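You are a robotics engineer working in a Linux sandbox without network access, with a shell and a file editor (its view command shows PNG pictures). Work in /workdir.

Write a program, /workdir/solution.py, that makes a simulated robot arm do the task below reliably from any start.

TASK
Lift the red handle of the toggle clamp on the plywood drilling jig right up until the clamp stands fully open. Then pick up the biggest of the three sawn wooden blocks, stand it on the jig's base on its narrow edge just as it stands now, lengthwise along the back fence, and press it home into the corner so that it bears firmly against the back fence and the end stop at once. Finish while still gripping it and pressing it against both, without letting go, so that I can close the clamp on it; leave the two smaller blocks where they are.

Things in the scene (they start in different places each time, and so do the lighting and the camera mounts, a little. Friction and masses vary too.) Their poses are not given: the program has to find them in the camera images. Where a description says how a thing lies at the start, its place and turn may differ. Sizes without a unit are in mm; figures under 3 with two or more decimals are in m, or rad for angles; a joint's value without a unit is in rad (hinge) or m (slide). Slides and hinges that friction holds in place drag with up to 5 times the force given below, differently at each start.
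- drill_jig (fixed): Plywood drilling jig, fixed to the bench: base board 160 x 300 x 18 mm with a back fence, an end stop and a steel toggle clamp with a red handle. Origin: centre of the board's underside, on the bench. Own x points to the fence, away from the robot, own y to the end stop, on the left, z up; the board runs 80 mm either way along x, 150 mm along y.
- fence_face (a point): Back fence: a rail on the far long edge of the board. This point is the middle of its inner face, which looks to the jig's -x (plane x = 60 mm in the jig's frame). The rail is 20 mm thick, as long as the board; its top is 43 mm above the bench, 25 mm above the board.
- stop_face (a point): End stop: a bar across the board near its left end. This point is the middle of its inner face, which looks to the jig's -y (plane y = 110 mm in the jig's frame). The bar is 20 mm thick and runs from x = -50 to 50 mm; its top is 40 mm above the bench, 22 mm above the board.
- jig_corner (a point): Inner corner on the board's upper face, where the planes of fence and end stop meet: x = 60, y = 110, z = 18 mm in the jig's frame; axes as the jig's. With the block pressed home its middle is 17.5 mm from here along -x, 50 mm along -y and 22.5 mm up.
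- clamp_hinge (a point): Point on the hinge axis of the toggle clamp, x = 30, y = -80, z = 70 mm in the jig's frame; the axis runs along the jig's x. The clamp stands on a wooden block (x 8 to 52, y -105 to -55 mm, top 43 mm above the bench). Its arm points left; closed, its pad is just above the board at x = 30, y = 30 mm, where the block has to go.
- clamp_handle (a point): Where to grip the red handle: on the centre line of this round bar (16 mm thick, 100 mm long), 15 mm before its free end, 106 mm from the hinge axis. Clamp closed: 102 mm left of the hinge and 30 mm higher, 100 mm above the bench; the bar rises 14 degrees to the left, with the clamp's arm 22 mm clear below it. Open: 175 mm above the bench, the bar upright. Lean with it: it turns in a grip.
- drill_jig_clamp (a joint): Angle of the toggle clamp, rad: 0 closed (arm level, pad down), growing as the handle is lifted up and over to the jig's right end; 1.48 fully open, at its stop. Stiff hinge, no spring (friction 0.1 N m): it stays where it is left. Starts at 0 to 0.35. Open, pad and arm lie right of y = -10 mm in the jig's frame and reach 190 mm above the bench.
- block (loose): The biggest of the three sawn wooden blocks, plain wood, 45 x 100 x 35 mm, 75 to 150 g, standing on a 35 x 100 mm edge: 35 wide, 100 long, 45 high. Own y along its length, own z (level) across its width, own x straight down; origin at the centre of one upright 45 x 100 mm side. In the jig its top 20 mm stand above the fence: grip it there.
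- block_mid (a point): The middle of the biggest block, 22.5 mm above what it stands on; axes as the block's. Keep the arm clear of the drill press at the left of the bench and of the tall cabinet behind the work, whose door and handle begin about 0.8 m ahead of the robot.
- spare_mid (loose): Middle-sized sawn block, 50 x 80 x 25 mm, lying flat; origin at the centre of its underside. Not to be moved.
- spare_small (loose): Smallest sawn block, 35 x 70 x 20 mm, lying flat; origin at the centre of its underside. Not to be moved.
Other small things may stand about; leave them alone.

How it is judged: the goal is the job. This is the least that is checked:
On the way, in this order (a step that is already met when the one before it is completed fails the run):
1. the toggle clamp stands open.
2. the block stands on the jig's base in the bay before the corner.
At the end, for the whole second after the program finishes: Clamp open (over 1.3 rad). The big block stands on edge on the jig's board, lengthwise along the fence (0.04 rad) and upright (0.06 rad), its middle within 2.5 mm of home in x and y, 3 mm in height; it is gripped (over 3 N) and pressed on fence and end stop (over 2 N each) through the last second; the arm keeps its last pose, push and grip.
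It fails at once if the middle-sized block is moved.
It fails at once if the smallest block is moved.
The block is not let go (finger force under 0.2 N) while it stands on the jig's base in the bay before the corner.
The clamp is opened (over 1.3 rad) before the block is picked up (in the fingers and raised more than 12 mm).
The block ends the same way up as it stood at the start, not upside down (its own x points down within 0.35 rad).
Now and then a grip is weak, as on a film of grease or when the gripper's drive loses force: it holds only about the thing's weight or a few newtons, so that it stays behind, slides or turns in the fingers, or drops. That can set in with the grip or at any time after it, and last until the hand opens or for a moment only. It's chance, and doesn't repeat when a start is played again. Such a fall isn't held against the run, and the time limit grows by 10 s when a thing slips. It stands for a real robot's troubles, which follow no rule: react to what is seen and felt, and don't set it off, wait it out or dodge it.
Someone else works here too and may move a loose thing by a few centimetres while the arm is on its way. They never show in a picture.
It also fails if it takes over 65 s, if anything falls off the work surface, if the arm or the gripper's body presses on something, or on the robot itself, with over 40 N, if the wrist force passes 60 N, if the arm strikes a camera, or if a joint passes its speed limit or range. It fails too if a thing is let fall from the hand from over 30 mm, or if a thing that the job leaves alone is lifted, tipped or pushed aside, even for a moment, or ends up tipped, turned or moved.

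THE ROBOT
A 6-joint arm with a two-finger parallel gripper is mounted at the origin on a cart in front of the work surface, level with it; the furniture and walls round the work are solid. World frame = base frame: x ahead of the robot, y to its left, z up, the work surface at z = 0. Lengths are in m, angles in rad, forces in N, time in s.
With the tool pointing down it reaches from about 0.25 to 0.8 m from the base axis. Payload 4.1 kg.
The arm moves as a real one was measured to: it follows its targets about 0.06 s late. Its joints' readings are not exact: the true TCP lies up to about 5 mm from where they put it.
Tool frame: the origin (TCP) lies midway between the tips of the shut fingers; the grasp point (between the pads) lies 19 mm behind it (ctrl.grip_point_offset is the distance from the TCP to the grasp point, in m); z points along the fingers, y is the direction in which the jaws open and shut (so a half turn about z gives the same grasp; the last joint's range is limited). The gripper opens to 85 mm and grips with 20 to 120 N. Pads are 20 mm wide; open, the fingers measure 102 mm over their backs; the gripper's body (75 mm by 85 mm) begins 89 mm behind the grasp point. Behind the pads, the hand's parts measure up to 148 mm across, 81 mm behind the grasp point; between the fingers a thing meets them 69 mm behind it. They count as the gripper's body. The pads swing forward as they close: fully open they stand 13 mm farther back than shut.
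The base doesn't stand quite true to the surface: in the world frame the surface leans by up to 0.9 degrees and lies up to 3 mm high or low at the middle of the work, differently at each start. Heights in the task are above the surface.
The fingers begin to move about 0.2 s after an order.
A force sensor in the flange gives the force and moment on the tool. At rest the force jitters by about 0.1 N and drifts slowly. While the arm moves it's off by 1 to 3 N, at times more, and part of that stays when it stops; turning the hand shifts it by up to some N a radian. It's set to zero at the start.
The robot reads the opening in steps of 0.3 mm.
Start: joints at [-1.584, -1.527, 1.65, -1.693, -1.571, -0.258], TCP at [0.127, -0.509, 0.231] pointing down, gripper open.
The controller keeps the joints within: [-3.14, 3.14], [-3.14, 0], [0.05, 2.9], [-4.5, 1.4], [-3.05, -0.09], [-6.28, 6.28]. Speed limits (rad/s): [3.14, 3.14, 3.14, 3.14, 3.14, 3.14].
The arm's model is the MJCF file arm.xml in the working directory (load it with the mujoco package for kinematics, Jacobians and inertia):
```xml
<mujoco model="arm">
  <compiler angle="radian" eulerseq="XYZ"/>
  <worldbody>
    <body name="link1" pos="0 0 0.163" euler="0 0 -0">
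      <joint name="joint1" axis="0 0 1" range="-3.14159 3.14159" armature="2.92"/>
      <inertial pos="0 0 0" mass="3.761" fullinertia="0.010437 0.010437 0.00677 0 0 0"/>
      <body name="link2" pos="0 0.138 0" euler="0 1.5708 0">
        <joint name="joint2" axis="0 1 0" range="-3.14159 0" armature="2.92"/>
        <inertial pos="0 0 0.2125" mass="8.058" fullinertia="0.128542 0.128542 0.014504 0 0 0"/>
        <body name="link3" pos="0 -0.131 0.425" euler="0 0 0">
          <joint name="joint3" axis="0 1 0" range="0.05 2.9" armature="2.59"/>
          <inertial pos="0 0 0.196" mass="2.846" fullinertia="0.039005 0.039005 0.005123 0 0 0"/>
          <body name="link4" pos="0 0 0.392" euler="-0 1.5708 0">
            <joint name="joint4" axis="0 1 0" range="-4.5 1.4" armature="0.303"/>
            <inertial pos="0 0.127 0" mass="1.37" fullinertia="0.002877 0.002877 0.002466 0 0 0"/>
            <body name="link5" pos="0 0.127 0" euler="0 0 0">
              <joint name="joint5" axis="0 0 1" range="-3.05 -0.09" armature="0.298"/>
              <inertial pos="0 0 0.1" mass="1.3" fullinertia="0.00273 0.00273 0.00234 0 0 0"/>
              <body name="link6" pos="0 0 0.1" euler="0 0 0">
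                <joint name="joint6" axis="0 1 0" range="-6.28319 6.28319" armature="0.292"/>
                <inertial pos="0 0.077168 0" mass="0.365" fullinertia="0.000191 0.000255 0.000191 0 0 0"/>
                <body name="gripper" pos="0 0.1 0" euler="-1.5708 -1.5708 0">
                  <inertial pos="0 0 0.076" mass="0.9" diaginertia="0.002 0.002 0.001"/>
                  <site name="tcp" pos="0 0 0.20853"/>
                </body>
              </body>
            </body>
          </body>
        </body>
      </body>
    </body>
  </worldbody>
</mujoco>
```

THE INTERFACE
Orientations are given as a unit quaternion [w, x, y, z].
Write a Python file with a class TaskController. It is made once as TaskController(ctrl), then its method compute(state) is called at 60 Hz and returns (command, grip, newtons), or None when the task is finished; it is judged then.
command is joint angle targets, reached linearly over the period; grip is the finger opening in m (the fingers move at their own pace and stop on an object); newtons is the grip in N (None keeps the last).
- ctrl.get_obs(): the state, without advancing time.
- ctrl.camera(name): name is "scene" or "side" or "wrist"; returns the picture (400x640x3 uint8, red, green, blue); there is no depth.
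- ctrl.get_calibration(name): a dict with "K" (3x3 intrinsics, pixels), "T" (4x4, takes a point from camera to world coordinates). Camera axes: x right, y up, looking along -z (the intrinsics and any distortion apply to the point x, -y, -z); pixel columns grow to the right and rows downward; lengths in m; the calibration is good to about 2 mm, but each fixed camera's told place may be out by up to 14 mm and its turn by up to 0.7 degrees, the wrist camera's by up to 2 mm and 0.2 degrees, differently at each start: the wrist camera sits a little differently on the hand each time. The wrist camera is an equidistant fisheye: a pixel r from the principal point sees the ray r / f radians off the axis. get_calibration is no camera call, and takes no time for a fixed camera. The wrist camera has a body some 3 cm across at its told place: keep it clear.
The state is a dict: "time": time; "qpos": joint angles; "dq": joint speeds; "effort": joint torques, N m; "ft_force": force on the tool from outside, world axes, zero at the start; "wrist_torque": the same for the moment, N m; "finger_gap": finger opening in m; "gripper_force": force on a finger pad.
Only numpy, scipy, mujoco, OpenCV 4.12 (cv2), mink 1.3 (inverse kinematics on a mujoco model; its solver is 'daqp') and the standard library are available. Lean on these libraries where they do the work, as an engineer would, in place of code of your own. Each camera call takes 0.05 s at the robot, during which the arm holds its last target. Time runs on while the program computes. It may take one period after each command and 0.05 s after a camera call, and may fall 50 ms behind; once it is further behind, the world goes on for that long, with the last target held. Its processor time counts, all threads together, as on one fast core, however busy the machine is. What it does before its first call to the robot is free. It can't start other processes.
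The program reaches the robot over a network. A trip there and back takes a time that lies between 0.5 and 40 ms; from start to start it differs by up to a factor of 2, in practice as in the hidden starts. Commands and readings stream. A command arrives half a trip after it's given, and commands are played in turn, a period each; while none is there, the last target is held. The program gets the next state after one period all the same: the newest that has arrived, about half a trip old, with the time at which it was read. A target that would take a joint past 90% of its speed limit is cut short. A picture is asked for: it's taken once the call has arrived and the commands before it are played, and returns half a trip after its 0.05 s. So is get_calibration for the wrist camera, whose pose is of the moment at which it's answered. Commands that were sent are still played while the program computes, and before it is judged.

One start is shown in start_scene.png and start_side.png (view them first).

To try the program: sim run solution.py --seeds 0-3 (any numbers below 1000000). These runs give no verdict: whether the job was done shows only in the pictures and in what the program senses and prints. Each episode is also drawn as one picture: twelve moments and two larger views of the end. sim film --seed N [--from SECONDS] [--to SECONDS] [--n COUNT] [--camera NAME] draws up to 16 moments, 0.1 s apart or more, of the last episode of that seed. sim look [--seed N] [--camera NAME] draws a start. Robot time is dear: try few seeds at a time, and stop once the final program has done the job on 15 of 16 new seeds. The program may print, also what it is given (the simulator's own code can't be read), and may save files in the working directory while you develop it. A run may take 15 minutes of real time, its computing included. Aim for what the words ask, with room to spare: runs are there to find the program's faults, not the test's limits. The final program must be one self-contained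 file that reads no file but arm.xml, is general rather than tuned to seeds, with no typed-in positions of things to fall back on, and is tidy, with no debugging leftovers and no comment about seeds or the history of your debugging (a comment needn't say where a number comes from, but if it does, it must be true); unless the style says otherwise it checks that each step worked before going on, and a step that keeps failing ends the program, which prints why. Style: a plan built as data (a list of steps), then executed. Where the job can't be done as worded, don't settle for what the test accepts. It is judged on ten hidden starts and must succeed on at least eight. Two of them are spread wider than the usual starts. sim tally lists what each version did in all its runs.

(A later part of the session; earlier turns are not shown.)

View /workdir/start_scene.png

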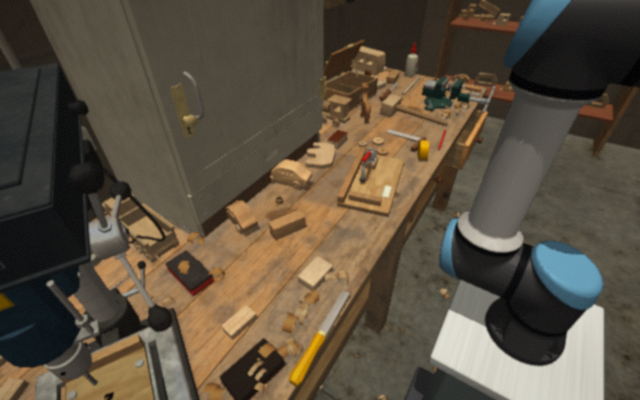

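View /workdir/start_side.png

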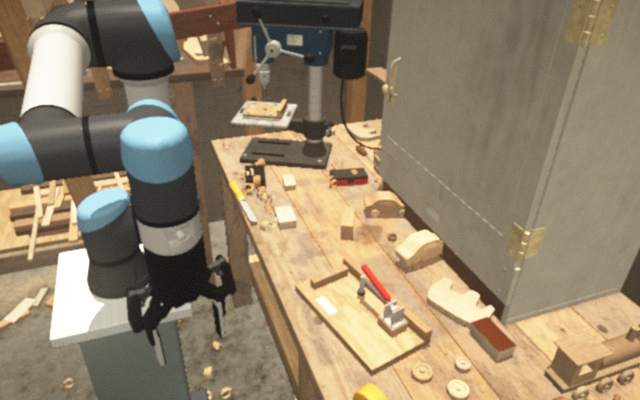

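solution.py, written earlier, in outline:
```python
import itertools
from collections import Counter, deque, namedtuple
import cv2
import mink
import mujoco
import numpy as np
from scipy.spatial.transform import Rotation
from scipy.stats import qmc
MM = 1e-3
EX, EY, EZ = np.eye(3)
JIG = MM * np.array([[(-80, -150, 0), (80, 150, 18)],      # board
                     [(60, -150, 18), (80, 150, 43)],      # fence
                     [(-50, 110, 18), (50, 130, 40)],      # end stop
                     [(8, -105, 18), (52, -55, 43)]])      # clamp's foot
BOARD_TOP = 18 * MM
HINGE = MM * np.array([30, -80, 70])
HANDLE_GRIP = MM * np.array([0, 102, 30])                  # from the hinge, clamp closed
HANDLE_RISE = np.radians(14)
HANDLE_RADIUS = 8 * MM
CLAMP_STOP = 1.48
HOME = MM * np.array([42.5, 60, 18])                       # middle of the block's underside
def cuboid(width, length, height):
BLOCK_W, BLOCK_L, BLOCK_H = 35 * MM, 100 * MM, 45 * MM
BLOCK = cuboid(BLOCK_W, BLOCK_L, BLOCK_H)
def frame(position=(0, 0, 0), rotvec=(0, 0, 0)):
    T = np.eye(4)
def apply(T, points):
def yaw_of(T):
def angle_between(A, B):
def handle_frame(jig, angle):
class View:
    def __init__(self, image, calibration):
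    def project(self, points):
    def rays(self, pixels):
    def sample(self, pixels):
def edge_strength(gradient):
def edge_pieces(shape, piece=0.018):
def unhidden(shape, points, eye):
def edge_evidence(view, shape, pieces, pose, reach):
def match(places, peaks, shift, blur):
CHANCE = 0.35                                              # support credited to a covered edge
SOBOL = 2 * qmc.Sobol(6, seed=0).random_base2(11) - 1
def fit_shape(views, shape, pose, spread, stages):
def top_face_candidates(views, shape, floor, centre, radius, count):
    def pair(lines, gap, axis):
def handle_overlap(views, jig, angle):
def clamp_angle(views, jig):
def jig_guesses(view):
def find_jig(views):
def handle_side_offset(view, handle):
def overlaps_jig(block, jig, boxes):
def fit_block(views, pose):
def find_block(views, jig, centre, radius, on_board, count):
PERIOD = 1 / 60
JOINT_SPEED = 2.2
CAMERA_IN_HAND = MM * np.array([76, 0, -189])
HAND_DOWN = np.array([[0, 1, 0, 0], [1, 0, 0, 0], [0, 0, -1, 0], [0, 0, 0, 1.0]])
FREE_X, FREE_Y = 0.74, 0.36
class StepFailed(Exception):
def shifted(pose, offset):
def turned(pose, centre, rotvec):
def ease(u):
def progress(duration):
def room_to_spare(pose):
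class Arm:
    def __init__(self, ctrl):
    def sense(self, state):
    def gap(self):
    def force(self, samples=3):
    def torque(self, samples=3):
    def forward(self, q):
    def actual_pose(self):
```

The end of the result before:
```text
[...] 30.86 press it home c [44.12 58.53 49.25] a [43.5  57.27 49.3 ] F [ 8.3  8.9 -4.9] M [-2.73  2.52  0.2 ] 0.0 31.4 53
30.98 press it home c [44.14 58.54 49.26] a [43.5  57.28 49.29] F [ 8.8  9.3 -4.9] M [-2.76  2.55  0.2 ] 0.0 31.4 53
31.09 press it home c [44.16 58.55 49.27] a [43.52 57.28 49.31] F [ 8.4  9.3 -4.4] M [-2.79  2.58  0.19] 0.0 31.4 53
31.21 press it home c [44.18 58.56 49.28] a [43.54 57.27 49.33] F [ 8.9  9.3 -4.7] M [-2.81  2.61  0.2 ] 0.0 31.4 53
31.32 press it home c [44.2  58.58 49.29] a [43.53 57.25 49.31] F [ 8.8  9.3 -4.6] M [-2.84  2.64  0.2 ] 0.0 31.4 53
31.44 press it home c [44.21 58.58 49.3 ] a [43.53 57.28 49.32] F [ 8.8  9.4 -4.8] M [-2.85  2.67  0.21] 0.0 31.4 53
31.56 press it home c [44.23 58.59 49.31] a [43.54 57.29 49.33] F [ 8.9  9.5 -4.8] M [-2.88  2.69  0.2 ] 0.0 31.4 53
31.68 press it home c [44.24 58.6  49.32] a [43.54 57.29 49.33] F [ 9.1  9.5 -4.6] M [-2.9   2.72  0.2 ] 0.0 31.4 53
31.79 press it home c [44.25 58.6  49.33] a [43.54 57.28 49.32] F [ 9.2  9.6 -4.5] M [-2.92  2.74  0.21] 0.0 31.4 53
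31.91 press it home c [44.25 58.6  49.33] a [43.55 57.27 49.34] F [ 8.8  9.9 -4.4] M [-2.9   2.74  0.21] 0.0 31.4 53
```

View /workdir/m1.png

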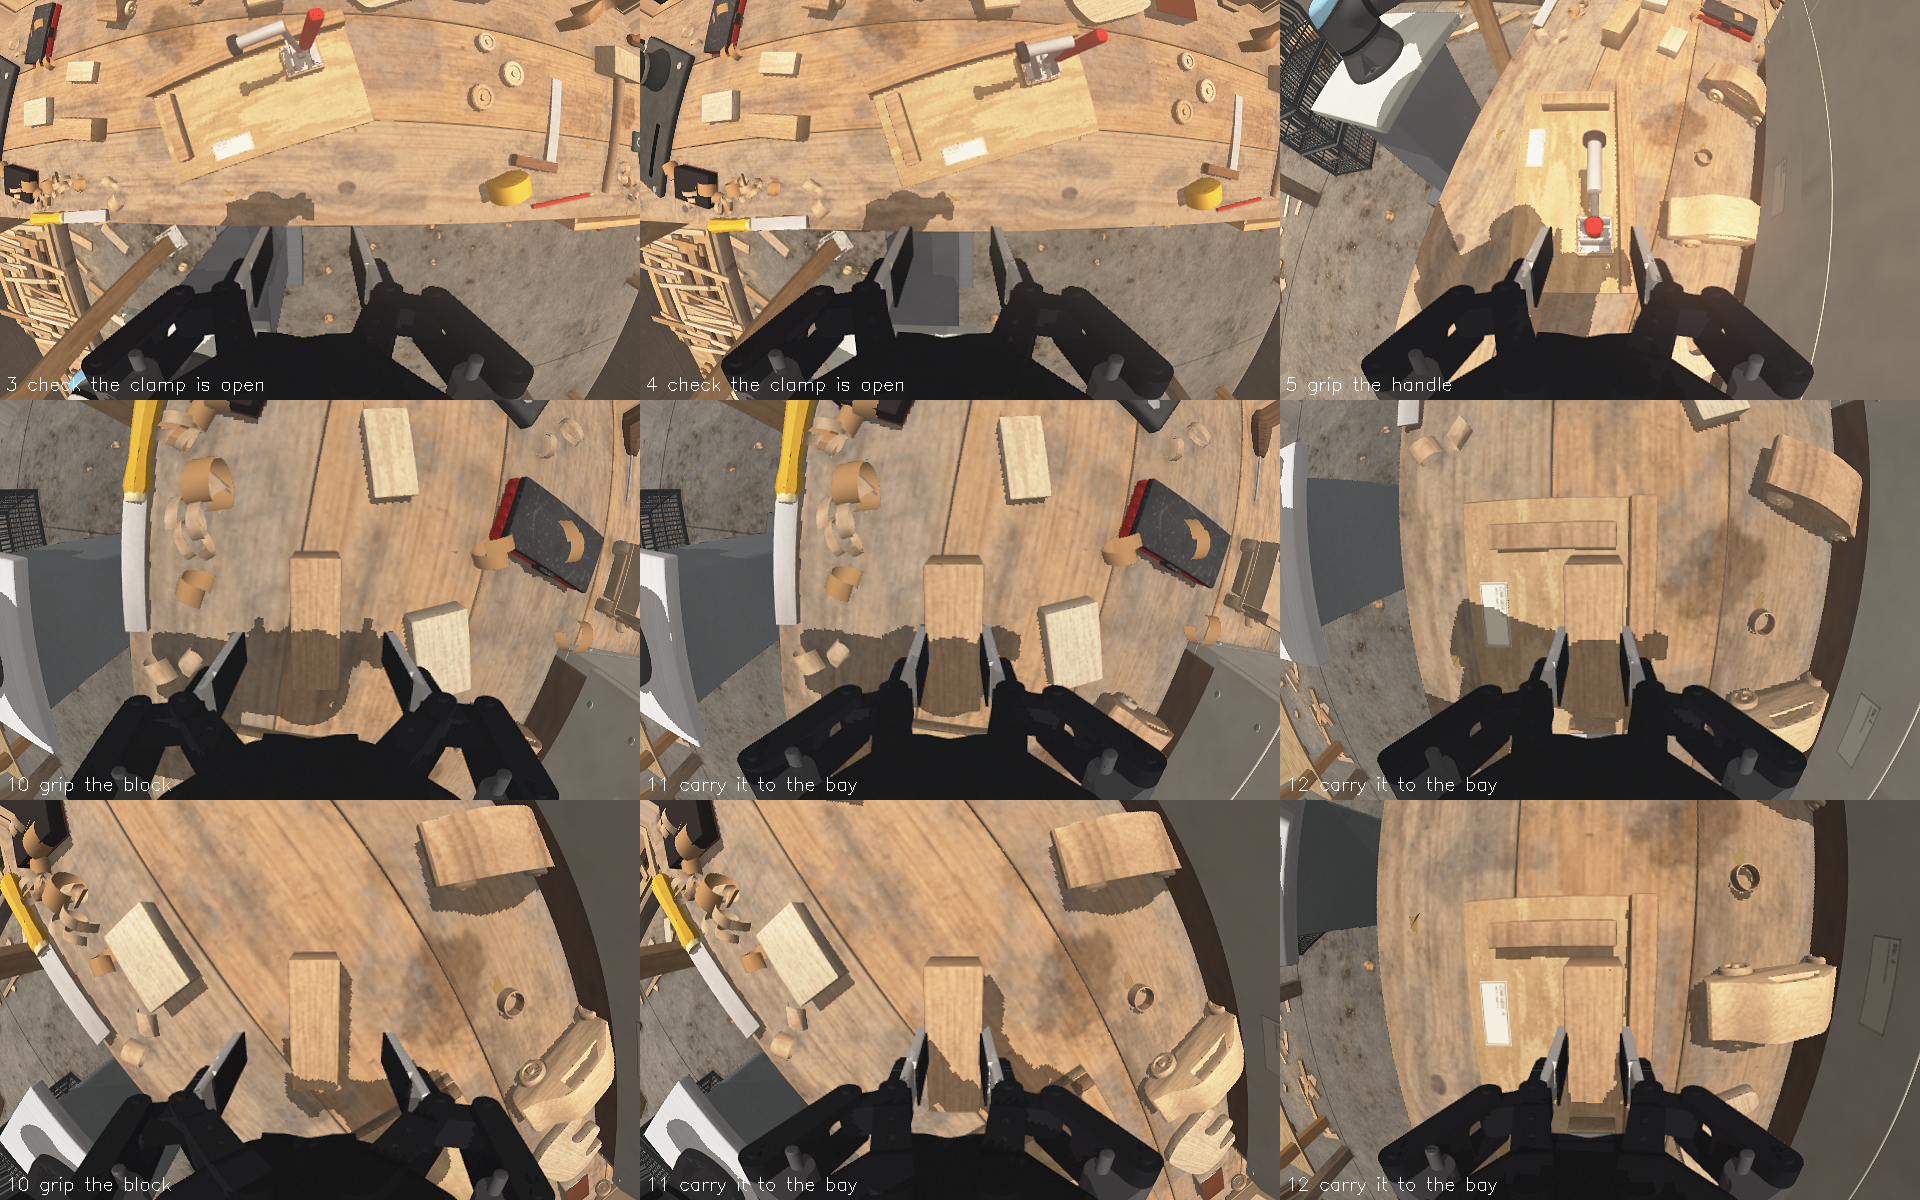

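```bash
cd /workdir; cat > t5.py <<'E'
from solution import *
import pickle
np.set_printoptions(precision=3,suppress=True,linewidth=170)
L=pickle.load(open('data/run_2_165.pkl','rb'))
for i in (3,4):
    n,im,c,p,g=L['views'][i]; v=View(im,c)
    px=v.project(apply(handle_frame(L['jig'],1.48),np.linspace(-.08,.012,8)[:,None]*EY)).round().astype(int); print(im[px[:,1],px[:,0]].tolist())
import glob
for f in glob.glob('data/run_2*'):
    L=pickle.load(open(f,'rb'))
    for n,im,c,p,g in L['views'][:2]:
        a=im.reshape(-1,3).astype(float); r,gg,b=a.T; w=(r>70)&(gg>1.15*b)
        print('wood r/g',np.percentile(r[w]/gg[w],[50,99,99.9]))
    for n,im,c,p,g in L['views']:
        if n.startswith('carry'):
            v=View(im,c); exp=p@np.linalg.inv(gripping(np.eye(4)))
            for d in (np.eye(4),frame((0,.008,.004),(.15,0,0)),frame((0,-.01,.008),(-.2,0,0))):
                b,s=fit_shape([v],BLOCK,exp@d,(.002,.02,.01,.3,.01,.01),((1,2),(.3,1.2),(0,.8)))
                r=np.linalg.inv(exp)@b; print(apply(r,BLOCK_H*EZ)*1e3-(0,0,45),Rotation.from_matrix(r[:3,:3]).as_rotvec(),s)
            j,s=fit_shape([v],JIG,L['jig'],(.004,.004,.003,.005,.005,.01),((1,1.2),(0,.8)));print('   jig',(apply(np.linalg.inv(L['jig'])@j,HOME)-HOME)*1e3,yaw_of(j)-yaw_of(L['jig']),s)
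E
python t5.py
```

```text
[[135, 74, 58], [135, 73, 58], [133, 71, 56], [132, 71, 56], [133, 70, 57], [131, 69, 55], [145, 71, 57], [241, 83, 67]]
[[133, 73, 58], [135, 73, 57], [135, 73, 58], [137, 74, 58], [137, 75, 60], [139, 73, 58], [138, 73, 58], [238, 85, 67]]
wood r/g [1.201 1.409 1.85 ]
wood r/g [1.199 1.343 1.85 ]
[-0.467  0.103 -2.529] [ 0.006 -0.003  0.001] [0.62]
[-0.465  0.13  -2.301] [ 0.006 -0.002  0.001] [0.621]
[-0.613  6.347  3.046] [-0.222 -0.001 -0.003] [0.566]
   jig [-0.  0.  0.] 0.0 [0.]
[-0.565  0.139 -2.123] [ 0.005 -0.003 -0.   ] [0.596]
[-0.212  0.489  3.849] [-0.147  0.001  0.007] [0.548]
[ 0.796  9.737 10.755] [-0.056  0.001 -0.001] [0.6]
   jig [ 1.261 -1.792  1.214] -8.257708727225921e-05 [0.528]
wood r/g [1.219 1.62  3.635]
wood r/g [1.214 1.388 3.606]
[-0.61 -1.06 -3.19] [ 0.006 -0.001 -0.001] [0.633]
[-0.618 -0.925 -2.868] [ 0.008 -0.003  0.001] [0.639]
[-0.168  4.699 -1.996] [-0.148 -0.     0.005] [0.557]
   jig [ 1.504 -2.675  1.237] -0.0029550809534722097 [0.386]
[-0.485 -0.423  1.862] [-0.028 -0.    -0.   ] [0.589]
[ 0.772 12.007 11.301] [-0.083 -0.    -0.   ] [0.556]
[0.383 5.389 6.679] [-0.103  0.001  0.003] [0.551]
   jig [ 0.989 -0.543 -0.053] -0.001755516225723043 [0.528]
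wood r/g [1.245 1.625 3.213]
wood r/g [1.238 1.636 2.9  ]
```

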